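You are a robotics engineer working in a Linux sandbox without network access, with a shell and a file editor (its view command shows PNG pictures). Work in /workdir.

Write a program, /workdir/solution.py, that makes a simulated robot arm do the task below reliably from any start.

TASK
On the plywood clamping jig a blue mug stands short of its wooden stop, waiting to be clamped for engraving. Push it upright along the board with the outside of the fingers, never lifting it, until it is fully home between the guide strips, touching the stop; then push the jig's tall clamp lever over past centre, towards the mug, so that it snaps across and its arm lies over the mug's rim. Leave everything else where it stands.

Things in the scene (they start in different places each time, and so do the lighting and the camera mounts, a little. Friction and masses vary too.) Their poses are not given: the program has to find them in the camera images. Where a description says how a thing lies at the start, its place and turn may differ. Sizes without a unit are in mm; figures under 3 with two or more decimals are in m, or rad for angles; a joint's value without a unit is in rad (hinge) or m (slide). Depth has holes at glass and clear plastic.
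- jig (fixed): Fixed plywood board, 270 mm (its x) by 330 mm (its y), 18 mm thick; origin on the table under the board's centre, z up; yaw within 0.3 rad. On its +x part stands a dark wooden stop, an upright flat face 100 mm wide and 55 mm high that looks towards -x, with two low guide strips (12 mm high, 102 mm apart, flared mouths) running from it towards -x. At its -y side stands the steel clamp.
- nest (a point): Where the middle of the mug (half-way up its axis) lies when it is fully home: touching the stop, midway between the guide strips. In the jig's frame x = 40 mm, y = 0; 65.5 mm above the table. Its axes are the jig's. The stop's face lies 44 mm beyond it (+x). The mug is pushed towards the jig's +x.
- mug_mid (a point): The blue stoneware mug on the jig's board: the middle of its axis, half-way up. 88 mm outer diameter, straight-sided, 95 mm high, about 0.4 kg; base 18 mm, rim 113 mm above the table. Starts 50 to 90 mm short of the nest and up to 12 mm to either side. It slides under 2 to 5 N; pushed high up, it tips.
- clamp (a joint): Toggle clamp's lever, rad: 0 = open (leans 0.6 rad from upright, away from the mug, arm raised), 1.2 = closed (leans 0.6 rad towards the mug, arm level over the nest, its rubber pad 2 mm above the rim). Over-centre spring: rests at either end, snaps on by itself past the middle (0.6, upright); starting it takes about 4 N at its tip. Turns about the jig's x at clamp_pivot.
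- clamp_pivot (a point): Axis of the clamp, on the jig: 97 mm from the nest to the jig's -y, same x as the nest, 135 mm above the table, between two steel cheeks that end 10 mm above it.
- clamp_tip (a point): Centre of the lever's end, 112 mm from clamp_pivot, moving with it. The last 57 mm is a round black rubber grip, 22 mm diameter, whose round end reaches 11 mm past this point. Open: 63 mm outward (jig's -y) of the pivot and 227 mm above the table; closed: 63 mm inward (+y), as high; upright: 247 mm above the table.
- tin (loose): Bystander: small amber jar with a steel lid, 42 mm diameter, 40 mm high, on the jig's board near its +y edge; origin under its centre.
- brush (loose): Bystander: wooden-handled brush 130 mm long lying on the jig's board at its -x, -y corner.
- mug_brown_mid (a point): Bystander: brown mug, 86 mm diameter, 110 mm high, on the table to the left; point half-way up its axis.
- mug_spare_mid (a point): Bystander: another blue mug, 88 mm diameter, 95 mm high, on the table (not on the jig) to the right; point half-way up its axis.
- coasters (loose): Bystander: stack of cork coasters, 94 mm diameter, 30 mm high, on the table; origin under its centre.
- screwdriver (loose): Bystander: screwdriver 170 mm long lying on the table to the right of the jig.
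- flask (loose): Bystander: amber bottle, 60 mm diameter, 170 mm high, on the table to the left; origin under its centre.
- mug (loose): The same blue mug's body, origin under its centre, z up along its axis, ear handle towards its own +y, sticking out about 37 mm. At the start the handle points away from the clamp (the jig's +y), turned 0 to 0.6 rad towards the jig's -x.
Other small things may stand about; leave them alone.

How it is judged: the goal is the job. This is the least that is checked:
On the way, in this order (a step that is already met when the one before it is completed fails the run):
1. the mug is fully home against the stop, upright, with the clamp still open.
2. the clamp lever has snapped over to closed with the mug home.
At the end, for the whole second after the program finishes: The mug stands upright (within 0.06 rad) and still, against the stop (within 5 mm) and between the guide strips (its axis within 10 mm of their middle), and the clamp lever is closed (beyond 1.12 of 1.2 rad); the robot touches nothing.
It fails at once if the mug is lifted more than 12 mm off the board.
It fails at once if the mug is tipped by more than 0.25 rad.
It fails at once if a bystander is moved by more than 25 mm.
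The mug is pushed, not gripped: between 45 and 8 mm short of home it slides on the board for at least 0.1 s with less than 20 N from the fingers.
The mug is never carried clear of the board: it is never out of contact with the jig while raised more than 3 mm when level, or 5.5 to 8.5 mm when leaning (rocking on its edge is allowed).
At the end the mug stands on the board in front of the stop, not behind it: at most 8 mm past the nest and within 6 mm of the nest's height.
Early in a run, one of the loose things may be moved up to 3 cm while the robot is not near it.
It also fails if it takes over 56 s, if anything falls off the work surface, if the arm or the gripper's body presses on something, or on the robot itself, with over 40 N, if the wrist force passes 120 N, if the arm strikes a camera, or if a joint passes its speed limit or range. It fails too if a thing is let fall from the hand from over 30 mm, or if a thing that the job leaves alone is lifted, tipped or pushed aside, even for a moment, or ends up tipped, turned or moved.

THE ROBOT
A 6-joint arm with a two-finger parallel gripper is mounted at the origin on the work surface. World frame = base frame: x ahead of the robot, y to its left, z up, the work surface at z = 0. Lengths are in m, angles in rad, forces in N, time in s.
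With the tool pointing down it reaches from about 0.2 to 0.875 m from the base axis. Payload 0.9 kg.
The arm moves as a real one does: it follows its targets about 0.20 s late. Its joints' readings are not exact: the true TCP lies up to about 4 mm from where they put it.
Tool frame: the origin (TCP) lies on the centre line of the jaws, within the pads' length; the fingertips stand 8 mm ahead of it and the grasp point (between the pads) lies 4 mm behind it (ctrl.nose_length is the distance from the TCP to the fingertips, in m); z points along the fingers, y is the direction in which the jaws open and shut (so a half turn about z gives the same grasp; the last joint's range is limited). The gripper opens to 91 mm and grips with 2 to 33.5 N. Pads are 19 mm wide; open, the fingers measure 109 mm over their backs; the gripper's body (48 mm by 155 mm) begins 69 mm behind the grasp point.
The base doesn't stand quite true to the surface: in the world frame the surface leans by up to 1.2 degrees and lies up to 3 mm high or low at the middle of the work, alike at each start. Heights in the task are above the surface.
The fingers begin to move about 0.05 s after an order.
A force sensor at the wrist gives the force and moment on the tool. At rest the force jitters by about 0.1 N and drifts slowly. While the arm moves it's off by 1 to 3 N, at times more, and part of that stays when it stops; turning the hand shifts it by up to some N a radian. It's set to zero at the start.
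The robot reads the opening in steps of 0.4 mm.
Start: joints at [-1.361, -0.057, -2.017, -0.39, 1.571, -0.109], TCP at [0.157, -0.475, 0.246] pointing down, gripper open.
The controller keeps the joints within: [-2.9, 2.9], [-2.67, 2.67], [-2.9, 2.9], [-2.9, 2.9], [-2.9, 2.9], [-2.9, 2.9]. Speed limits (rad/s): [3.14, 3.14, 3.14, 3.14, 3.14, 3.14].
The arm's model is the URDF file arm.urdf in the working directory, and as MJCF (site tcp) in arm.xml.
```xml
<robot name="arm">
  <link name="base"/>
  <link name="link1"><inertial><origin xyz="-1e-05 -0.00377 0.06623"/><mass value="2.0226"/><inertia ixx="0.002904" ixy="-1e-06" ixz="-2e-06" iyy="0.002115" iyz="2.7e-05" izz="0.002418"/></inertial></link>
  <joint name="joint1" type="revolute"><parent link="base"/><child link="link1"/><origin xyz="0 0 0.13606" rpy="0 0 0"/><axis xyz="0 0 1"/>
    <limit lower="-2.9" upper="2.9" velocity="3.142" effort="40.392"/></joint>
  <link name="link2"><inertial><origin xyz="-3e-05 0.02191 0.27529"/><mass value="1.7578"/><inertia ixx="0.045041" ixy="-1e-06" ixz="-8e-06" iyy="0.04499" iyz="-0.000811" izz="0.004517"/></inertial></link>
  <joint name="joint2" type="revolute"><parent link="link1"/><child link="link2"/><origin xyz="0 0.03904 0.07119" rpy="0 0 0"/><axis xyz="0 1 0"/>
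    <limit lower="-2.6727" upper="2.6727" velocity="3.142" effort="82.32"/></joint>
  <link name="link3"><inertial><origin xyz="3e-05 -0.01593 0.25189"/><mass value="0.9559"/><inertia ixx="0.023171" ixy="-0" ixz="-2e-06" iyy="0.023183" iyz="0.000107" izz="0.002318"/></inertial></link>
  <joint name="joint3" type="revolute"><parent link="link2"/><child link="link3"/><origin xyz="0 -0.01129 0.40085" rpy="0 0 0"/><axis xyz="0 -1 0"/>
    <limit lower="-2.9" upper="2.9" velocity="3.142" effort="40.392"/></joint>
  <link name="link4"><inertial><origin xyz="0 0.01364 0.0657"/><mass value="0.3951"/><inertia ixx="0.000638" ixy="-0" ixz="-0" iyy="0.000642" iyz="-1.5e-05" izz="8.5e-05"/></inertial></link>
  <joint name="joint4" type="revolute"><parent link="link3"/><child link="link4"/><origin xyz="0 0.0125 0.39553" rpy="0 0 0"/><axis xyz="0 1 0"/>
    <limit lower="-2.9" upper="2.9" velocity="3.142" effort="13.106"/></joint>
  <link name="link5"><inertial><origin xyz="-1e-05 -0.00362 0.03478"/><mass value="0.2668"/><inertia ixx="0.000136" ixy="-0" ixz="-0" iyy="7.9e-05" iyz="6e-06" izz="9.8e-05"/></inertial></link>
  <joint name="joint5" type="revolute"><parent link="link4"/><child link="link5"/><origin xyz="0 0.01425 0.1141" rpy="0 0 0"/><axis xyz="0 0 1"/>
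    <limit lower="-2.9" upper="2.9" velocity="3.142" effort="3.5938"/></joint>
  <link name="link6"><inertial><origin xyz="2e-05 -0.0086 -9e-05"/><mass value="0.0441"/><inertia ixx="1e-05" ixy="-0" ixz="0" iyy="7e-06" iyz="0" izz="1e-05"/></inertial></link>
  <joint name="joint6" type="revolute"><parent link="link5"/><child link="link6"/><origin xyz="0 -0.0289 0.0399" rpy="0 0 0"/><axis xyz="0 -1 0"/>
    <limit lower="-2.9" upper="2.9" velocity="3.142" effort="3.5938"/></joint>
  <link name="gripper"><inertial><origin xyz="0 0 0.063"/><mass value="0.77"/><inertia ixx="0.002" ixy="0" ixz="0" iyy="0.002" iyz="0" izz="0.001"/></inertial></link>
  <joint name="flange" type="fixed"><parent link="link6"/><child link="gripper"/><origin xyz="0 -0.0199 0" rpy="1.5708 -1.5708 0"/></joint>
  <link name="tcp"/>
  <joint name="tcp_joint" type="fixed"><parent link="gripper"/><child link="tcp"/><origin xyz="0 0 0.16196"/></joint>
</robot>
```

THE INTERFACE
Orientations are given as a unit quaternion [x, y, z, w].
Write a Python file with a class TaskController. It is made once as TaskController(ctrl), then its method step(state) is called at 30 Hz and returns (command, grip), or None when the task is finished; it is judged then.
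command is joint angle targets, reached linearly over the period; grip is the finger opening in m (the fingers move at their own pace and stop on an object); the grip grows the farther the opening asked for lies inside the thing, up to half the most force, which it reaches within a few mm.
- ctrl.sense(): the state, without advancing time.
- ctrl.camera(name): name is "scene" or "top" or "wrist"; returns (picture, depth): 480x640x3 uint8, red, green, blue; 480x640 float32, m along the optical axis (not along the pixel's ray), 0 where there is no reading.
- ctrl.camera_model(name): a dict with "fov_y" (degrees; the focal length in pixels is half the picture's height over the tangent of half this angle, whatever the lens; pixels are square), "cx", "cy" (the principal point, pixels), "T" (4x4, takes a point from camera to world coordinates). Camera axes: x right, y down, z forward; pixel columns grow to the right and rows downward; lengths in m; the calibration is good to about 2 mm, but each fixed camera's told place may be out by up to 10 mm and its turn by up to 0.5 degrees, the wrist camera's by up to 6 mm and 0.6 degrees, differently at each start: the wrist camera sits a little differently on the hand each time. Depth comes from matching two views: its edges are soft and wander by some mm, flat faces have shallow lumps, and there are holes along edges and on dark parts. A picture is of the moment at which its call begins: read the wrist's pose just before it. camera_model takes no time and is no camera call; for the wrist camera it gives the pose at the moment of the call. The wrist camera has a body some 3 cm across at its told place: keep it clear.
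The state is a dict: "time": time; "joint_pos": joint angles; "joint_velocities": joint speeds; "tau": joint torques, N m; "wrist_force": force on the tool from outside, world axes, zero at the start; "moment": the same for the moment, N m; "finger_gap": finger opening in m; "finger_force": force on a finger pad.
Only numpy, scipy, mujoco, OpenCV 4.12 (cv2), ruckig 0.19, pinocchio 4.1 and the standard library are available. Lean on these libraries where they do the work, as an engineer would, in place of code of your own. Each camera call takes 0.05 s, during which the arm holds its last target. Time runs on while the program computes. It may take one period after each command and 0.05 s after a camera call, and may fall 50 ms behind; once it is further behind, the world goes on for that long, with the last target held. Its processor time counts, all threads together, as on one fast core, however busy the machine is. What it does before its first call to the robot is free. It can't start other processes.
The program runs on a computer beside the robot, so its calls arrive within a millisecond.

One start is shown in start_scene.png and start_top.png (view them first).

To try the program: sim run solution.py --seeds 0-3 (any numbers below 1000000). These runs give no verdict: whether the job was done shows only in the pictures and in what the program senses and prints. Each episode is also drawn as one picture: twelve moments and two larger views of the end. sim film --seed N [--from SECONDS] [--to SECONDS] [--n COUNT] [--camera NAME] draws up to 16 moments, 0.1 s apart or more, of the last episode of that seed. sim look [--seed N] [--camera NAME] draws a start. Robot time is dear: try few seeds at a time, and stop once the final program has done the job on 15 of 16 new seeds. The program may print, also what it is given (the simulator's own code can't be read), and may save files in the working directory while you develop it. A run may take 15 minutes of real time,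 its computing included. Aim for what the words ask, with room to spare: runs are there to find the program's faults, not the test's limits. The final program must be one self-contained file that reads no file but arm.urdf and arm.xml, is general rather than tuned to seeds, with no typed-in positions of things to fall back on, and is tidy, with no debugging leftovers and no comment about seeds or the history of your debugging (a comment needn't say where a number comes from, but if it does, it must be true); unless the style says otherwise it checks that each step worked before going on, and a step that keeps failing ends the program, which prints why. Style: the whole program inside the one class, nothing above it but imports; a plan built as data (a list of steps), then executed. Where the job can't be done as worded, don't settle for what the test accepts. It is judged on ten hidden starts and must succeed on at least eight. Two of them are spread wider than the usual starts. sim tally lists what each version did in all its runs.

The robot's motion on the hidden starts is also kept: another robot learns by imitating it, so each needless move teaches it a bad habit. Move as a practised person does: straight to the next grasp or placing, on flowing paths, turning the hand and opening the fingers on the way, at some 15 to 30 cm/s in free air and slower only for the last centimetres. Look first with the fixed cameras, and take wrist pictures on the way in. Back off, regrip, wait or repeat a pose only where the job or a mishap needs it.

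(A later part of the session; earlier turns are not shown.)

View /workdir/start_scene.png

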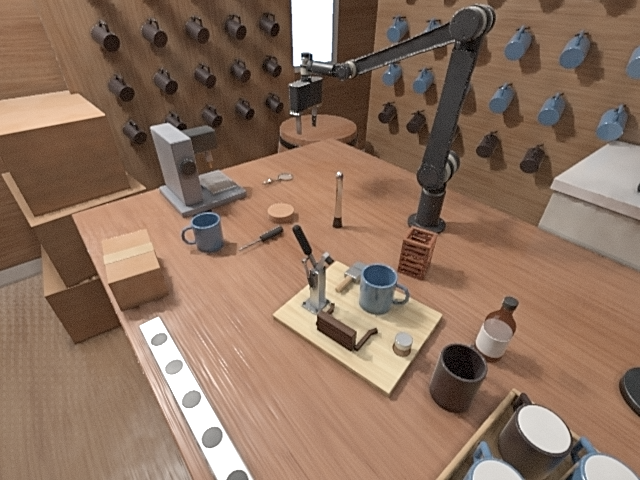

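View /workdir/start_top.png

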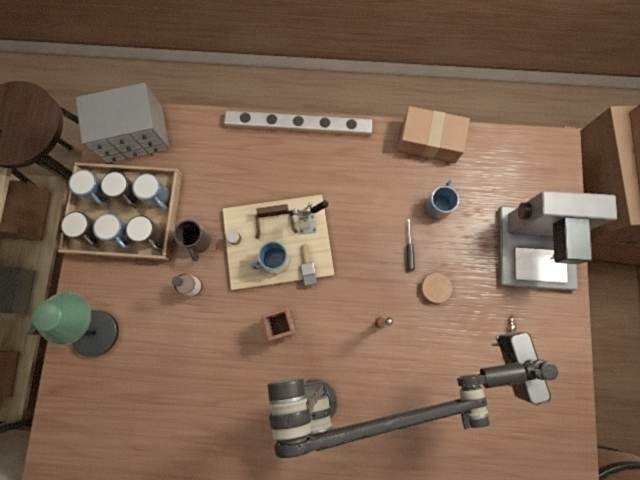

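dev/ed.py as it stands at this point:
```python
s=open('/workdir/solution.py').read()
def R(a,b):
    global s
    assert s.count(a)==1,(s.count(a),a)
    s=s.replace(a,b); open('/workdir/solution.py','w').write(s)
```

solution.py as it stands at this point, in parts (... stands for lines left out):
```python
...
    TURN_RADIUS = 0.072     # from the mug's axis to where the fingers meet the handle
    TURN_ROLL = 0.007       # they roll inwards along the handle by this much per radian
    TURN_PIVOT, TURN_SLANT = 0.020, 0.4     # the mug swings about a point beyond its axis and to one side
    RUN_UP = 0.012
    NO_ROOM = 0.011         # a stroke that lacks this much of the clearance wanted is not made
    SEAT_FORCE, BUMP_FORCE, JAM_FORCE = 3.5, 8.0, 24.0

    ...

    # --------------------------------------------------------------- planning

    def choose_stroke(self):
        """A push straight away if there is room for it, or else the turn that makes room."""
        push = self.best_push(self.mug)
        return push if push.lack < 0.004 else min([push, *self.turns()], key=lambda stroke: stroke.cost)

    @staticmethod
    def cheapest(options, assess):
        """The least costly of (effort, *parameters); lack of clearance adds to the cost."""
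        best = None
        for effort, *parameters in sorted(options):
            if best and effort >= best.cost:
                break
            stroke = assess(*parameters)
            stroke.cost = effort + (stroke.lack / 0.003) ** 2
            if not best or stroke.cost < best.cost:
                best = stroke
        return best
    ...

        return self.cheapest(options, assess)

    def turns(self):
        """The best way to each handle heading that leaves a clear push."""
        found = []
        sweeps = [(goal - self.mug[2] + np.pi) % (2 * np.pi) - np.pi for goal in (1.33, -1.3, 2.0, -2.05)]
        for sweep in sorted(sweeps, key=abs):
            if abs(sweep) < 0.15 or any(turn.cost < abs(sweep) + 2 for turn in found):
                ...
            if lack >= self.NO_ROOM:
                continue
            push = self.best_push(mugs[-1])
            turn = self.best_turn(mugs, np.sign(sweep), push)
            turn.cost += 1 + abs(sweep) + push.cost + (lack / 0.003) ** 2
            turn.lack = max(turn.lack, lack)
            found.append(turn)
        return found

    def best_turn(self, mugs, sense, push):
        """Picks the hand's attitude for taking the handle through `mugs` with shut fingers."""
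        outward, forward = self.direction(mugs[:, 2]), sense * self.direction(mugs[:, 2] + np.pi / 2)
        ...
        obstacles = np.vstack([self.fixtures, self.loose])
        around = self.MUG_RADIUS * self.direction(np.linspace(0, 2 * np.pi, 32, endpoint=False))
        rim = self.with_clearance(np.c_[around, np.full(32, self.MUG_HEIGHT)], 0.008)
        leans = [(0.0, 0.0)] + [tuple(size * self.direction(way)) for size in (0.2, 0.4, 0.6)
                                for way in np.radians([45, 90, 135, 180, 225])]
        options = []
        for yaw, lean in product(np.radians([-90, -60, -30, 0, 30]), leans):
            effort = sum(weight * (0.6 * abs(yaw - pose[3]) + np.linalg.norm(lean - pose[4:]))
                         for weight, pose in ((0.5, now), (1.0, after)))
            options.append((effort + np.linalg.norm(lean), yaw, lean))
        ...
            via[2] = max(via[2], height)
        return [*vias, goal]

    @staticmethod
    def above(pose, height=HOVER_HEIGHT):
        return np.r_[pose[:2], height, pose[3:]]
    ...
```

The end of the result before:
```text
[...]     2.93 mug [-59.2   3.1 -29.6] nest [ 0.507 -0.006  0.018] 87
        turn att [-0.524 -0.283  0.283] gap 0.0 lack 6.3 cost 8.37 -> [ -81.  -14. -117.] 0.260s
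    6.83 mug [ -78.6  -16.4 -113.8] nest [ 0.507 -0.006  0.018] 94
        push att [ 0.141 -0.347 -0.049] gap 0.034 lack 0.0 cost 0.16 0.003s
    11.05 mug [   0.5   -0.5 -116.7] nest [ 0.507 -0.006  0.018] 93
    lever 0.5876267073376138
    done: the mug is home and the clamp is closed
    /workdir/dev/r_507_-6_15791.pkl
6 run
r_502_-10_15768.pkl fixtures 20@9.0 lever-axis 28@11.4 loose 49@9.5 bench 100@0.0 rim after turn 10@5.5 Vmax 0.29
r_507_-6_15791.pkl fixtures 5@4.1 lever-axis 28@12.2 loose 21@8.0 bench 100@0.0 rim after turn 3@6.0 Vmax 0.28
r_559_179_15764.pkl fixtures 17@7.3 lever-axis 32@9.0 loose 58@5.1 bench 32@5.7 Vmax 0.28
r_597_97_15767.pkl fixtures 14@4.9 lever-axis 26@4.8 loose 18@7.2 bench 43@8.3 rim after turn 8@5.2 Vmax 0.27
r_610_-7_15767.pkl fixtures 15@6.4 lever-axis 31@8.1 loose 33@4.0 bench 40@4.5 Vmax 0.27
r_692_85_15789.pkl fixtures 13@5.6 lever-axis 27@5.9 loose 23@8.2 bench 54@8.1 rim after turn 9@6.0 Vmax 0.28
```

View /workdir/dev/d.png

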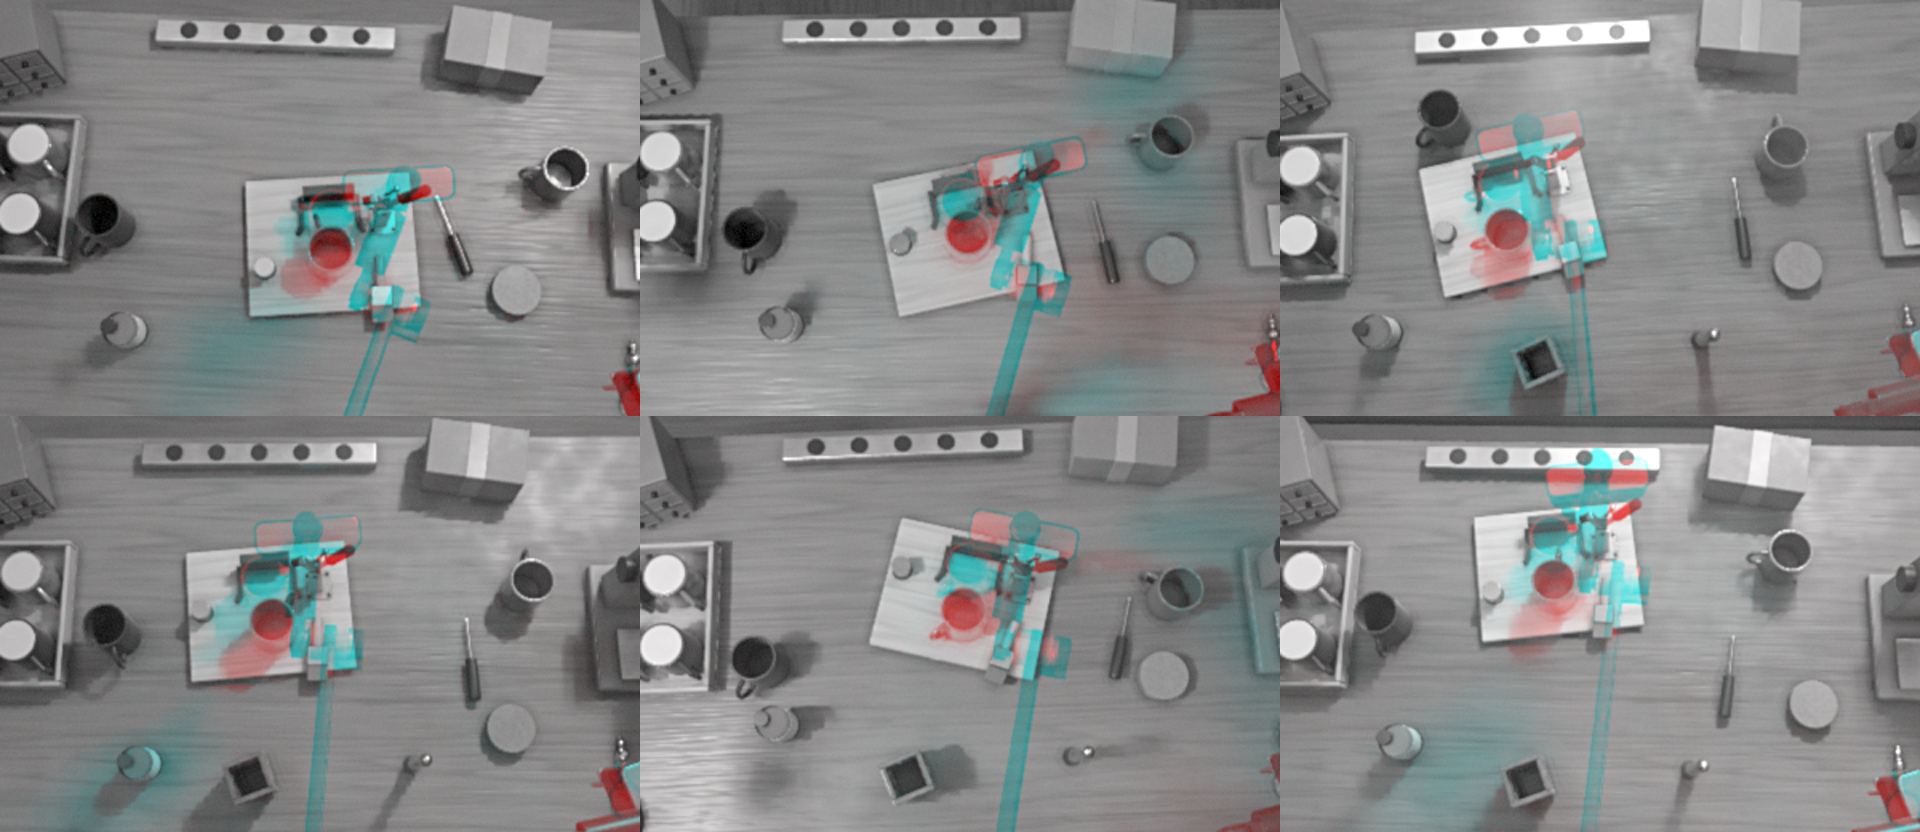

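```bash
cd /workdir; python3 - <<'E'
import sys; sys.path.insert(0,'dev')
import ed
from ed import R
def between(a,b,new):
    s=ed.s; i=s.index(a); j=s.index(b,i); R(s[i:j],new)
between("    def choose_stroke","    @staticmethod\n    def cheapest",'''    def choose_stroke(self):
        """A push straight away if there is room for it, or else the turn that makes room."""
        push, earlier = self.best_push(self.mug), self.stroke
        if push.lack < 0.004:
            return push
        if earlier and earlier.then and np.cos(earlier.mug[2] - self.mug[2]) > 0.95:
            for turn in self.turns([earlier.then.mug[2]], [earlier.poses[0][3:]]):
                if turn.lack < min(max(earlier.lack, 0.002) + 0.002, self.NO_ROOM):
                    return turn
        leans = [(0.0, 0.0)] + [size * self.direction(way) for size in (0.2, 0.4, 0.6)
                                for way in np.radians([45, 90, 135, 180, 225])]
        attitudes = [(yaw, *lean) for yaw, lean in product(np.radians([-90, -60, -30, 0, 30]), leans)]
        return min([push, *self.turns(self.CLEAR_HEADINGS, attitudes)], key=lambda stroke: stroke.cost)

''')
R('''    def turns(self):
        """The best way to each handle heading that leaves a clear push."""''','''    def turns(self, goals, attitudes):
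        """The best turn to each of these handle headings, costed with the push that follows it."""''')
R("for goal in (1.33, -1.3, 2.0, -2.05)]","for goal in goals]")
R("self.best_turn(mugs, np.sign(sweep), push)","self.best_turn(mugs, np.sign(sweep), attitudes, push)")
R("def best_turn(self, mugs, sense, push)","def best_turn(self, mugs, sense, attitudes, push)")
R('''        leans = [(0.0, 0.0)] + [tuple(size * self.direction(way)) for size in (0.2, 0.4, 0.6)
                                for way in np.radians([45, 90, 135, 180, 225])]
        options = []
        for yaw, lean in product(np.radians([-90, -60, -30, 0, 30]), leans):
''','''        options = []
        for yaw, *lean in attitudes:
''')
R("    RUN_UP = 0.012\n","    CLEAR_HEADINGS = (1.36, -1.33, 2.0, -2.05)      # of the handle: clear of the stop and of the fingers\n    RUN_UP = 0.012\n")
E
python3 dev/rep.py dev/r_507* dev/r_597*; cat solution.py; awk 'length>120' solution.py
```

View /workdir/dev/d.png

```text
from collections import deque
from itertools import product
from types import SimpleNamespace

import cv2
import mujoco
import numpy as np
from scipy.optimize import least_squares
from scipy.spatial import cKDTree
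from scipy.spatial.distance import cdist
from scipy.spatial.transform import Rotation


class TaskController:
    """Pushes the mug home against the jig's stop, then snaps the clamp shut.

    A handle that would foul the stop or the fingers is first nudged round with the fingertips.

    Planning is done in the nest frame: the jig's axes, origin on the board's top under the nest.
    A pose is [x, y, z, yaw, lean_x, lean_y]: the fingertips' place, the heading of the hand's
    camera side, and the way the hand's top leans (rad). A mug is [x, y, heading of its handle].
    An obstacle is [x, y, z, clearance wanted].
    """

    class Fault(Exception):
        """A step did not have its effect."""

    # The jig and the mug; rectangles are (x from, x to, y from, y to).
    BOARD, BOARD_THICKNESS = (-0.175, 0.095, -0.165, 0.165), 0.018
    STOP, STOP_HEIGHT = (0.044, 0.063, -0.050, 0.050), 0.055
    NEST_AREA = (-0.035, 0.100, -0.080, 0.080)
    CLAMP_AREA = (-0.038, 0.120, -0.220, -0.076)
    WORK_AREA = (-0.450, 0.110, -0.260, 0.260)
    PIVOT, LEVER_LENGTH, GRIP_RADIUS, LEVER_LEAN = np.array([0, -0.097, 0.117]), 0.112, 0.011, 0.6
    MUG_RADIUS, RIM_RADIUS, MUG_HEIGHT = 0.044, 0.041, 0.095
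    HANDLE_BAR = 0.005
    HANDLE_LOOP = np.array([(0.048, 0.078), (0.060, 0.077), (0.070, 0.070), (0.075, 0.058),
                            (0.075, 0.046), (0.070, 0.034), (0.060, 0.027), (0.048, 0.026)])

    # The hand: a finger's half sizes, and the way from the fingertips to the wrist's centre.
    FINGER_WIDTH, FINGER_THICKNESS, WRIST_REACH = 0.009, 0.0035, 0.219

    # The strokes; heights are the fingertips', above the board.
    HOVER_HEIGHT, PUSH_HEIGHT, TURN_HEIGHT = 0.118, 0.017, 0.055
    PUSH_LEAN, LEVER_HAND_LEAN = 0.35, 0.2
    TURN_RADIUS = 0.072     # from the mug's axis to where the fingers meet the handle
    TURN_ROLL = 0.007       # they roll inwards along the handle by this much per radian
    TURN_PIVOT, TURN_SLANT = 0.020, 0.4     # the mug swings about a point beyond its axis and to one side
    CLEAR_HEADINGS = (1.36, -1.33, 2.0, -2.05)      # of the handle: clear of the stop and of the fingers
    RUN_UP = 0.012
    NO_ROOM = 0.011         # a stroke that lacks this much of the clearance wanted is not made
    SEAT_FORCE, BUMP_FORCE, JAM_FORCE = 3.5, 8.0, 24.0

    # Motion.
    PERIOD, LAG = 1 / 30, 0.38      # the arm trails the queued path by the smoothing and its own lag
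    FREE, BRISK, NEAR, SLIDE, CREEP, SPIN = 0.27, 0.2, 0.16, 0.065, 0.014, 1.6
    SMOOTHING = np.convolve(np.ones(7) / 7, np.ones(5) / 5)
    TRIES, TIME_LIMIT = 3, 52.0

    def __init__(self, ctrl):
        self.ctrl = ctrl
        self.model = mujoco.MjModel.from_xml_path("arm.xml")
        self.data = mujoco.MjData(self.model)
        self.fixtures, self.guides = self.jig_obstacles()
        self.loose = np.zeros((0, 4))
        self.camera_shift = np.zeros(3)
        self.forces = deque(maxlen=7)
        self.state = self.nest = self.mug = self.stroke = None
        self.plan = [
            ("survey the bench", self.survey),
            ("fly in and look closely", self.fly_in),
            ("push the mug home", self.push_home),
            ("close the clamp", self.close_clamp),
        ]
        self.script = self.execute()

    def step(self, state):
        self.state = state
        self.forces.append(np.array(state["wrist_force"]))
        if state["time"] > self.TIME_LIMIT:
            print("stopped: out of time")
            return None
        return next(self.script, None)

    def execute(self):
        """Runs the plan; each step checks its own result and is tried again if that is wrong."""
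        self.joints, self.gap = np.array(self.state["joint_pos"]), self.state["finger_gap"]
        tip, axes = self.hand_frame(self.joints)
        self.hold(np.r_[tip, np.arctan2(axes[1, 0], axes[0, 0]), -axes[:2, 2]])
        for name, action in self.plan:
            for _ in range(self.TRIES):
                try:
                    yield from action()
                    break
                except self.Fault as fault:
                    print(f"{name}: {fault}")
            else:
                print(f"stopped: could not {name}")
                break
        else:
            print("done: the mug is home and the clamp is closed")
        yield from self.settle()

    # ------------------------------------------------------------------ steps

    def survey(self):
        """Finds the jig, the mug and the clutter from above, and chooses the first stroke."""
        self.calibrate_wrist_camera()
        view = self.view("top")
        self.nest = self.find_board(view)
        self.register_jig(view)
        self.find_mug(view)
        self.bench = view.points[view.valid]
        self.stroke = self.choose_stroke()
        yield self.tick()

    def fly_in(self):
        """Crosses the bench above the clutter and takes a wrist picture on the way down."""
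        start = self.stroke.poses[0]
        self.gap = self.stroke.gap
        self.glide(self.crossing(self.first_lookout(start, self.mug)), self.FREE, blend=0.08)
        yield from self.look_on_the_way(self.above(start), with_jig=True)

    def push_home(self):
        """Turns the handle out of the way where that is needed, then slides the mug to the stop."""
        yield self.tick()
        self.stroke = self.choose_stroke()
        if self.stroke.then:
            yield from self.turn_handle()
            self.stroke = self.choose_stroke()
            if self.stroke.then:
                raise self.Fault("the handle is still in the way")
        poses = self.stroke.poses
        yield from self.descend()
        self.glide([*poses[1:-1], self.shifted(poses[-1], x=-0.004)], self.SLIDE)
        seated = False
        if not (yield from self.follow_until(self.JAM_FORCE)):
            self.glide([self.shifted(poses[-1], x=0.016)], self.CREEP)
            seated = yield from self.follow_until(self.SEAT_FORCE)
        here = self.to_nest_pose(self.last)
        self.glide([self.shifted(here, x=-0.008)], self.SLIDE)
        self.glide([self.shifted(here, x=-0.020, z=0.115)], self.BRISK)
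        yield from self.look_on_the_way(self.lever_approach()[0], self.BRISK, early=0.1)
        if not seated or self.mug[0] < -0.004 or abs(self.mug[1]) > 0.009:
            raise self.Fault(f"the mug is at {np.round(self.mug[:2] * 1000)} mm from the nest"
                             + ("" if seated else " and was not felt to seat"))

    def turn_handle(self):
        """Nudges the handle round, then hops over the mug to look at it from behind."""
        poses, push = self.stroke.poses, self.stroke.then
        yield from self.descend()
        self.glide(poses[1:], self.SLIDE * 1.3)
        yield from self.follow_until(self.JAM_FORCE)
        self.glide([self.above(self.to_nest_pose(self.last)), self.lookout(push.poses[0], push.mug, 0.26)],
                   self.BRISK, blend=0.015)
        yield from self.look_on_the_way(self.above(push.poses[0]))
        yield self.tick()

    def close_clamp(self):
        """Goes round behind the lever and pushes its grip along its arc until it snaps over."""
        self.gap = 0.0
        self.path.clear()
        self.glide(self.lever_approach(), self.BRISK, blend=0.03)
        self.glide([self.lever_pose(-self.LEVER_LEAN)], self.SLIDE)
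        yield from self.follow()
        self.glide([self.lever_pose(lean) for lean in np.linspace(-self.LEVER_LEAN, 0.25, 9)], self.SLIDE * 1.4)
        yield from self.follow_until(self.JAM_FORCE)
        self.glide([self.shifted(self.to_nest_pose(self.last), x=-0.02, z=0.065)], self.NEAR)
        yield from self.settle()
        lean = self.find_lever(self.view("wrist"))
        if lean < self.LEVER_LEAN - 0.07:
            raise self.Fault(f"the lever leans {lean:.2f} rad, not over the mug")

    def descend(self):
        """Brings the fingers down to the start of the stroke."""
        if self.stroke.lack >= self.NO_ROOM:
            yield from self.take_stock()
            raise self.Fault("no stroke has room for the hand and the mug")
        start = self.stroke.poses[0]
        self.gap = self.stroke.gap
        self.path.clear()
        self.glide([self.above(start), self.above(start, start[2] + 0.015)], self.NEAR, blend=0.02)
        self.glide([start], self.SLIDE * 1.3)
        if (yield from self.follow_until(self.BUMP_FORCE)):
            yield from self.take_stock()
            raise self.Fault("the fingers met something on the way down")

    def look_on_the_way(self, onward, speed=NEAR, early=0.0, with_jig=False):
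        """Finds the mug as the arm passes the end of the queued path, bound for `onward`."""
        yield from self.follow()
        self.glide([onward], speed)
        yield from self.wait(self.LAG - early)
        view = self.view("wrist")
        try:
            if with_jig:
                self.register_jig(view)
            self.find_mug(view)
        except self.Fault as fault:
            print(f"looking again: {fault}")
            yield from self.take_stock()

    def take_stock(self):
        """After a mishap: rises to where the whole board is in view and finds jig and mug afresh."""
        self.path.clear()
        here = self.to_nest_pose(self.last)
        overview = self.lookout(np.array([0, 0, 0, 0, -self.PUSH_LEAN, 0]), self.mug, 0.38)
        self.glide([self.above(here, max(here[2], self.HOVER_HEIGHT + 0.02)), overview], self.NEAR, blend=0.02)
        yield from self.settle()
        view = self.view("wrist")
        self.register_jig(view)
        self.find_mug(view)

    # --------------------------------------------------------------- planning

    def choose_stroke(self):
        """A push straight away if there is room for it, or else the turn that makes room."""
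        push, earlier = self.best_push(self.mug), self.stroke
        if push.lack < 0.004:
            return push
        if earlier and earlier.then and np.cos(earlier.mug[2] - self.mug[2]) > 0.95:
            for turn in self.turns([earlier.then.mug[2]], [earlier.poses[0][3:]]):
                if turn.lack < min(max(earlier.lack, 0.002) + 0.002, self.NO_ROOM):
                    return turn
        leans = [(0.0, 0.0)] + [size * self.direction(way) for size in (0.2, 0.4, 0.6)
                                for way in np.radians([45, 90, 135, 180, 225])]
        attitudes = [(yaw, *lean) for yaw, lean in product(np.radians([-90, -60, -30, 0, 30]), leans)]
        return min([push, *self.turns(self.CLEAR_HEADINGS, attitudes)], key=lambda stroke: stroke.cost)

    @staticmethod
    def cheapest(options, assess):
        """The least costly of (effort, *parameters); lack of clearance adds to the cost."""
        best = None
        for effort, *parameters in sorted(options):
            if best and effort >= best.cost:
                break
            stroke = assess(*parameters)
            stroke.cost = effort + (stroke.lack / 0.003) ** 2
            if not best or stroke.cost < best.cost:
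                best = stroke
        return best

    def best_push(self, mug):
        """The fingers, a little apart, cradle the wall low down and steer the mug between the guides."""
        home = np.array([0, 0.002 if np.sin(mug[2]) < -0.9 else 0])
        routes, options = {}, []
        for bend in (-0.015, -0.035, -0.055):
            if routes and bend < mug[0] + 0.02:
                break
            route = np.array([mug[:2], home + [max(bend, mug[0] / 2), 0], home])
            sweep = np.c_[self.subdivided(route, 4), np.full(9, mug[2])]
            routes[bend] = route, self.mug_lack(sweep)
            heading = np.arctan2(*(route[1] - route[0])[::-1]) if mug[0] < -0.015 else 0.0
            for skew, gap in product(np.linspace(-0.5, 0.5, 11), (0.024, 0.034, 0.044)):
                slip = (abs(heading) / 2 + abs(skew)) / np.arcsin(gap / 2 / self.MUG_RADIUS)
                if slip < 1.6:
                    effort = slip ** 4 + 0.3 * slip + 10 * abs(gap - 0.034) + 2 * abs(bend + 0.035)
                    options.append((effort, bend, heading / 2 + skew, gap))
        handle = self.with_clearance(self.handle_points(mug[None])[0], self.HANDLE_BAR + 0.009)

        def assess(bend, yaw, gap):
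            route, lack = routes[bend]
            ahead = self.direction(yaw)
            tips = route - ahead * (np.sqrt(self.MUG_RADIUS ** 2 - (gap / 2) ** 2) + self.FINGER_WIDTH)
            poses = np.array([[*tip, self.PUSH_HEIGHT, yaw, *(-self.PUSH_LEAN * ahead)]
                              for tip in [tips[0] - self.RUN_UP * ahead, *tips]])
            if lack < self.NO_ROOM:
                lack = max(lack, self.hand_lack(poses[:2], gap, handle),
                           self.hand_lack(poses, gap, np.vstack([self.fixtures, self.loose])))
            return SimpleNamespace(poses=poses, gap=gap, lack=lack, mug=mug, then=None)

        return self.cheapest(options, assess)

    def turns(self, goals, attitudes):
        """The best turn to each of these handle headings, costed with the push that follows it."""
        found = []
        sweeps = [(goal - self.mug[2] + np.pi) % (2 * np.pi) - np.pi for goal in goals]
        for sweep in sorted(sweeps, key=abs):
            if abs(sweep) < 0.15 or any(turn.cost < abs(sweep) + 2 for turn in found):
                continue
            headings = self.mug[2] + np.linspace(0, sweep, 9)
            swing = self.TURN_PIVOT * self.direction(headings - np.sign(sweep) * self.TURN_SLANT)
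            mugs = np.c_[self.mug[:2] + swing - swing[0], headings]
            lack = self.mug_lack(mugs[2:])
            if lack >= self.NO_ROOM:
                continue
            push = self.best_push(mugs[-1])
            turn = self.best_turn(mugs, np.sign(sweep), attitudes, push)
            turn.cost += 1 + abs(sweep) + push.cost + (lack / 0.003) ** 2
            turn.lack = max(turn.lack, lack)
            found.append(turn)
        return found

    def best_turn(self, mugs, sense, attitudes, push):
        """Picks the hand's attitude for taking the handle through `mugs` with shut fingers."""
        outward, forward = self.direction(mugs[:, 2]), sense * self.direction(mugs[:, 2] + np.pi / 2)
        radius = self.TURN_RADIUS - self.TURN_ROLL * np.minimum(abs(mugs[:, 2] - mugs[0, 2]), 1.5)
        now, after = self.to_nest_pose(self.last), self.lookout(push.poses[0], push.mug, 0.26)
        obstacles = np.vstack([self.fixtures, self.loose])
        around = self.MUG_RADIUS * self.direction(np.linspace(0, 2 * np.pi, 32, endpoint=False))
        rim = self.with_clearance(np.c_[around, np.full(32, self.MUG_HEIGHT)], 0.008)
        options = []
        for yaw, *lean in attitudes:
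            effort = sum(weight * (0.6 * abs(yaw - pose[3]) + np.linalg.norm(lean - pose[4:]))
< truncated lines 304-458 >
...points[view.solid] - tip) @ axes
        seen = seen[(abs(seen[:, 2] + 0.022) < 0.008) & (abs(seen[:, 0]) < 0.025)]
        errors = []
        for side in (-1, 1):
            finger = seen[abs(side * seen[:, 1] - self.state["finger_gap"] / 2) < 0.018]
            if len(finger) < 40:
                return
            edge = np.percentile(finger[:, 0], 85)
            errors.append([edge - self.FINGER_WIDTH, np.median(finger[finger[:, 0] > edge - 0.002, 1]), 0])
        self.camera_shift = -np.mean(errors, axis=0) @ self.camera_mount[:3, :3]

    def find_board(self, view):
        """A first nest frame: the board's rectangle matched to the heights above the table."""
        points = view.points[view.valid]
        points = points[(points[:, 0] > 0.15) & (np.hypot(points[:, 0], points[:, 1]) < 0.95)]
        plane = self.fit_plane(points[::7], (0.04, 0.015, 0.008, 0.005))
        height = points[:, 2] - points[:, :2] @ plane[:2] - plane[2]
        cell, corner = 0.005, points[:, :2].min(axis=0)
        index = ((points[:, :2] - corner) / cell).astype(int)
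        evidence = np.zeros(index.max(axis=0) + 1, np.float32)
        evidence[tuple(index[abs(height) < 0.007].T)] = -1
        evidence[tuple(index[abs(height - self.BOARD_THICKNESS) < 0.007].T)] = 1
        spots = (np.moveaxis(np.mgrid[-48:49, -48:49], 0, -1)) * cell
        matches = []
        for yaw in np.arange(-0.7, 0.7, 0.035):
            local = spots @ np.c_[self.direction(yaw), self.direction(yaw + np.pi / 2)]
            outside = self.rectangle_distance(local, self.BOARD)
            template = np.select([outside < 0, outside < 0.02], [1, -1]).astype(np.float32)
            _, score, _, (column, row) = cv2.minMaxLoc(cv2.matchTemplate(evidence, template, cv2.TM_CCORR))
            matches.append((score / abs(template).sum(), yaw, row, column))
        score, yaw, row, column = max(matches)
        if score < 0.35:
            raise self.Fault("the jig is not in sight")
        origin = corner + (np.array([row, column]) + 48.5) * cell
        return self.frame(np.r_[origin, origin @ plane[:2] + plane[2] + self.BOARD_THICKNESS], plane, yaw)

    def register_jig(self, view):
        """Refines the nest frame on the board's top face and the outlines of the board and the stop."""
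        points = self.to_nest(view.points[view.valid])
        on_board = points[self.rectangle_distance(points, self.BOARD) < -0.01][::5]
        plane = self.fit_plane(on_board[abs(on_board[:, 2]) < 0.03], (0.03, 0.008, 0.004, 0.003))
        self.nest = self.nest @ self.frame([0, 0, plane[2]], plane, 0)
        points, eye = self.to_nest(view.points[view.valid]), self.to_nest(view.pose[:3, 3])
        outlines = []
        for rectangle, level in ((self.BOARD, 0), (self.STOP, self.STOP_HEIGHT)):
            # A ray that gets below a top face's level has passed outside that face.
            rays = points[points[:, 2] < level + 0.005]
            pierce = eye[:2] + (rays[:, :2] - eye[:2]) * ((eye[2] - level) / (eye[2] - rays[:, 2:]))
            near = np.flatnonzero(abs(self.rectangle_distance(pierce, rectangle)) < 0.025)
            near = near[::len(near) // 3000 + 1]
            outlines.append((rectangle, pierce[near], np.where(rays[near, 2] < level - 0.007, 1, -1)))

        def misfit(guess, softness):
            axes = np.c_[self.direction(guess[2]), self.direction(guess[2] + np.pi / 2)]
            return np.concatenate([np.tanh(self.rectangle_distance((spots - guess[:2]) @ axes, rectangle) / softness)
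                                   - outside for rectangle, spots, outside in outlines] + [guess * [50, 50, 30]])

        guess = np.zeros(3)
        for softness in (0.008, 0.0025):
            guess = least_squares(misfit, guess, args=(softness,), method="lm", xtol=1e-2, ftol=1e-3).x
        self.nest = self.nest @ self.frame([*guess[:2], 0], (0, 0), guess[2])

    def find_mug(self, view):
        """The mug from its rim and the top of its handle; what else stands near is an obstacle."""
        points = self.to_nest(view.points)
        usable = (view.valid if view.sag else view.solid) & (self.rectangle_distance(points, self.CLAMP_AREA) > 0)
        near = points[usable & (self.rectangle_distance(points, self.BOARD) < 0.03)]
        rim = near[(near[:, 2] > self.MUG_HEIGHT - 0.012 - view.sag) & (near[:, 2] < self.MUG_HEIGHT + 0.006), :2]
        cell, corner = 0.003, np.array([self.BOARD[0], self.BOARD[2]]) - 0.03
        marks = np.zeros((112, 132), np.float32)
        marks[tuple(((rim - corner) / cell).astype(int).T)] = 1
        ring = (abs(np.hypot(*np.mgrid[-16:17, -16:17]) * cell - self.RIM_RADIUS) < 0.004).astype(np.float32)
        _, score, _, (column, row) = cv2.minMaxLoc(cv2.filter2D(marks, -1, ring, borderType=cv2.BORDER_CONSTANT))
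        if score < 25:
            raise self.Fault("the mug is not in sight")
        centre = corner + (np.array([row, column]) + 0.5) * cell
        rim = rim[abs(np.linalg.norm(rim - centre, axis=1) - self.RIM_RADIUS) < 0.009]
        centre = least_squares(lambda c: np.linalg.norm(rim - c, axis=1) - self.RIM_RADIUS + 0.0005, centre).x

        offsets = near[(near[:, 2] > 0.061 - 0.8 * view.sag) & (near[:, 2] < 0.087), :2] - centre
        reach = np.linalg.norm(offsets, axis=1)
        offsets = offsets[(reach > 0.054) & (reach < 0.080)]
        headings = np.arange(0, 2 * np.pi, 0.05)
        along, across = offsets @ self.direction(headings).T, offsets @ self.direction(headings + np.pi / 2).T
        on_handle = (along > 0) & (abs(across) < 0.007)
        flanks = (along > 0) & (abs(abs(across) - 0.016) < 0.0035)
        ridge = on_handle.sum(axis=0) - flanks.sum(axis=0)
        if ridge.max() < (3 if view.sag else 15):
            raise self.Fault("the mug's handle is not in sight")
        self.mug = np.r_[centre, np.arctan2(*offsets[on_handle[:, ridge.argmax()]].mean(axis=0)[::-1])]
        self.note_clutter(view, points, usable)

    def note_clutter(self, view, points, usable):
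        """Updates the obstacles: the tops of the things around, other than the jig, the mug and the hand."""
        beyond_hand = np.linalg.norm(view.points - view.pose[:3, 3], axis=1) > 0.2
        others = points[usable & view.solid & beyond_hand & (points[:, 2] > 0.007 + view.sag / 5)
                        & (points[:, 2] < 0.22) & (self.rectangle_distance(points, self.WORK_AREA) < 0)
                        & (self.rectangle_distance(points, self.NEST_AREA) > 0)]
        local = (others[:, :2] - self.mug[:2]) @ self.direction(self.mug[2] + np.array([0, np.pi / 2])).T
        others = others[(np.linalg.norm(local, axis=1) > self.MUG_RADIUS + 0.006 + view.sag)
                        & (self.rectangle_distance(local, (0, 0.09, -0.014, 0.014)) > view.sag / 2)]
        others = others[cKDTree(others).query(others, k=[6])[0][:, 0] < 0.004 + view.sag / 4]
        clearance = np.where(self.rectangle_distance(others, self.BOARD) < 0.04, 0.012 + view.sag / 5, 0.025)
        others = np.vstack([self.loose[~self.in_plain_sight(view, self.loose)], np.c_[others, clearance]])
        others = others[np.argsort(-others[:, 2])]
        self.loose = others[np.unique(np.round(others[:, :2] / 0.008) @ [1000, 1], return_index=True)[1]]

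    def in_plain_sight(self, view, points):
        """Which of these nest-frame points the view shows, neither hidden nor out of the picture."""
        camera = np.linalg.inv(self.nest) @ view.pose
        local = (points[:, :3] - camera[:3, 3]) @ camera[:3, :3]
        pixels = np.round(local[:, :2] / np.maximum(local[:, 2:], 1e-3) * view.focal + view.centre).astype(int)
        inside = ((pixels >= 0) & (pixels < view.depth.shape[::-1])).all(axis=1)
        return inside & (view.depth[tuple((pixels * inside[:, None]).T[::-1])] > local[:, 2] - 0.015)

    def find_lever(self, view):
        """The lever's lean from upright, positive towards the mug."""
        points = self.to_nest(view.points[view.solid]) - self.PIVOT
        reach = np.hypot(points[:, 1], points[:, 2])
        grip = points[(abs(points[:, 0]) < 0.014) & (abs(reach - 0.105) < 0.02) & (points[:, 2] > 0.06)]
        if len(grip) < 20:
            raise self.Fault("the lever is not in sight")
        seen = np.median(np.arctan2(grip[:, 1], grip[:, 2]))     # of the grip's upper side
        return seen + np.sign(seen) * 0.8 * self.GRIP_RADIUS / self.LEVER_LENGTH

    @staticmethod
    def fit_plane(points, tolerances):
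        """The dominant plane z = a x + b y + c, as (a, b, c)."""
        basis, plane = np.c_[points[:, :2], np.ones(len(points))], np.zeros(3)
        for tolerance in tolerances:
            close = abs(basis @ plane - points[:, 2]) < tolerance
            plane = np.linalg.lstsq(basis[close], points[close, 2], rcond=None)[0]
        return plane

    # ----------------------------------------------------------------- motion

    def hold(self, pose):
        """Drops whatever motion is under way and stays at this world pose."""
        self.path = deque()
        self.recent = deque([pose] * len(self.SMOOTHING), maxlen=len(self.SMOOTHING))

    @property
    def last(self):
        """The world pose at which the queued path ends."""
        return self.path[-1] if self.path else self.recent[-1]

    def glide(self, poses, speed, blend=0.0):
        """Queues a path through nest-frame poses, its corners rounded over `blend`."""
        corners = [self.last] + [self.to_world_pose(pose) for pose in poses]
        route = [corners[0]]
        for before, corner, after in zip(corners, corners[1:], corners[2:]):
            a, b = (corner + (end - corner) * min(0.5, blend / (np.linalg.norm((end - corner)[:3]) + 1e-9))
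                    for end in (before, after))
            route += [(1 - s) ** 2 * a + 2 * s * (1 - s) * corner + s ** 2 * b for s in np.linspace(0, 1, 7)]
        route = np.array(route + [corners[-1]])
        legs = np.diff(route, axis=0)
        times = np.r_[0, np.cumsum(np.maximum(np.linalg.norm(legs[:, :3], axis=1) / speed,
                                              np.linalg.norm(legs[:, 3:], axis=1) / self.SPIN) + 1e-9)]
        ticks = np.linspace(0, times[-1], max(1, round(times[-1] / self.PERIOD)) + 1)[1:]
        self.path.extend(np.array([np.interp(ticks, times, column) for column in route.T]).T)

    def tick(self):
        """The next command: one sample further along the path, smoothed."""
        self.recent.append(self.path.popleft() if self.path else self.recent[-1])
        pose = self.SMOOTHING @ np.array(self.recent)
        goal, jacobian = self.hand_axes(pose), np.zeros((6, 6))
        for _ in range(3):
            tip, axes = self.hand_frame(self.joints)
            mujoco.mj_jac(self.model, self.data, jacobian[:3], jacobian[3:], tip, self.model.site_bodyid[0])
            error = np.r_[pose[:3] - tip, Rotation.from_matrix(goal @ axes.T).as_rotvec()]
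            self.joints = self.joints + np.linalg.solve(jacobian.T @ jacobian + 1e-5 * np.eye(6), jacobian.T @ error)
        return self.joints, self.gap

    def follow(self):
        while self.path:
            yield self.tick()

    def wait(self, seconds):
        for _ in range(round(seconds / self.PERIOD)):
            yield self.tick()

    def settle(self):
        yield from self.follow()
        yield from self.wait(1.5 * self.LAG)

    def follow_until(self, force):
        """Runs the queued path; stops where the hand is and returns True if the force grows by this much."""
        before = np.median(self.forces, axis=0)
        while self.path:
            yield self.tick()
            if np.linalg.norm(np.array(self.forces)[-2:] - before, axis=1).min() > force:
                self.hold(np.r_[self.hand_frame(self.state["joint_pos"])[0], self.recent[0][3:]])
                return True
        return False

    def hand_frame(self, joints):
        """The fingertips' place and the tool's axes in the world."""
        self.data.qpos[:] = joints
        mujoco.mj_kinematics(self.model, self.data)
        mujoco.mj_comPos(self.model, self.data)
        axes = self.data.site_xmat[0].reshape(3, 3).copy()
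        return self.data.site_xpos[0] + self.ctrl.nose_length * axes[:, 2], axes

    # --------------------------------------------------------------- geometry

    def to_nest(self, points):
        return (points - self.nest[:3, 3]) @ self.nest[:3, :3]

    def to_world_pose(self, pose):
        yaw = np.arctan2(self.nest[1, 0], self.nest[0, 0])
        return np.r_[self.nest[:3] @ np.r_[pose[:3], 1], pose[3] + yaw, self.nest[:2, :2] @ pose[4:]]

    def to_nest_pose(self, pose):
        yaw = np.arctan2(self.nest[1, 0], self.nest[0, 0])
        return np.r_[self.to_nest(pose[:3]), pose[3] - yaw, pose[4:] @ self.nest[:2, :2]]

    @staticmethod
    def hand_axes(poses):
        """The tool's axes at one pose or at several."""
        yaw, lean_x, lean_y = poses[..., 3], poses[..., 4], poses[..., 5]
        zero = np.zeros_like(yaw)
        down = Rotation.from_quat(np.stack([np.cos(yaw / 2), np.sin(yaw / 2), zero, zero], axis=-1))
        return (Rotation.from_rotvec(np.stack([-lean_y, lean_x, zero], axis=-1)) * down).as_matrix()

    @staticmethod
    def frame(origin, slope, yaw):
        """A frame that lies in a plane of the given slope."""
        matrix = np.eye(4)
        matrix[:3, :3] = (Rotation.from_rotvec([slope[1], -slope[0], 0]) * Rotation.from_rotvec([0, 0, yaw])).as_matrix()
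        matrix[:3, 3] = origin
        return matrix

    @staticmethod
    def direction(angle):
        return np.stack([np.cos(angle), np.sin(angle)], axis=-1)

    @staticmethod
    def shifted(pose, x=0.0, y=0.0, z=0.0):
        return pose + np.array([x, y, z, 0, 0, 0])

    @staticmethod
    def subdivided(corners, count):
        """The polyline with each leg cut into `count` parts."""
        corners = np.array(corners, float)
        return np.vstack([np.linspace(a, b, count, endpoint=False) for a, b in zip(corners, corners[1:])]
                         + [corners[-1]])

    @staticmethod
    def with_clearance(points, clearance):
        return np.c_[points, np.full(len(points), clearance)]

    @staticmethod
    def rectangle_distance(points, rectangle):
        """How far points lie outside a rectangle, along x or y; negative inside."""
        x, y = points[..., 0], points[..., 1]
        return np.maximum(np.maximum(rectangle[0] - x, x - rectangle[1]),
                          np.maximum(rectangle[2] - y, y - rectangle[3]))

    @staticmethod
    def box_distance(points, half):
        """Signed distance from a box about the origin."""
        x, y, z = (abs(points[..., axis]) - half[axis] for axis in range(3))
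        return (np.sqrt(np.maximum(x, 0) ** 2 + np.maximum(y, 0) ** 2 + np.maximum(z, 0) ** 2)
                + np.minimum(np.maximum(np.maximum(x, y), z), 0))
        matrix[:3, :3] = (Rotation.from_rotvec([slope[1], -slope[0], 0]) * Rotation.from_rotvec([0, 0, yaw])).as_matrix()
```

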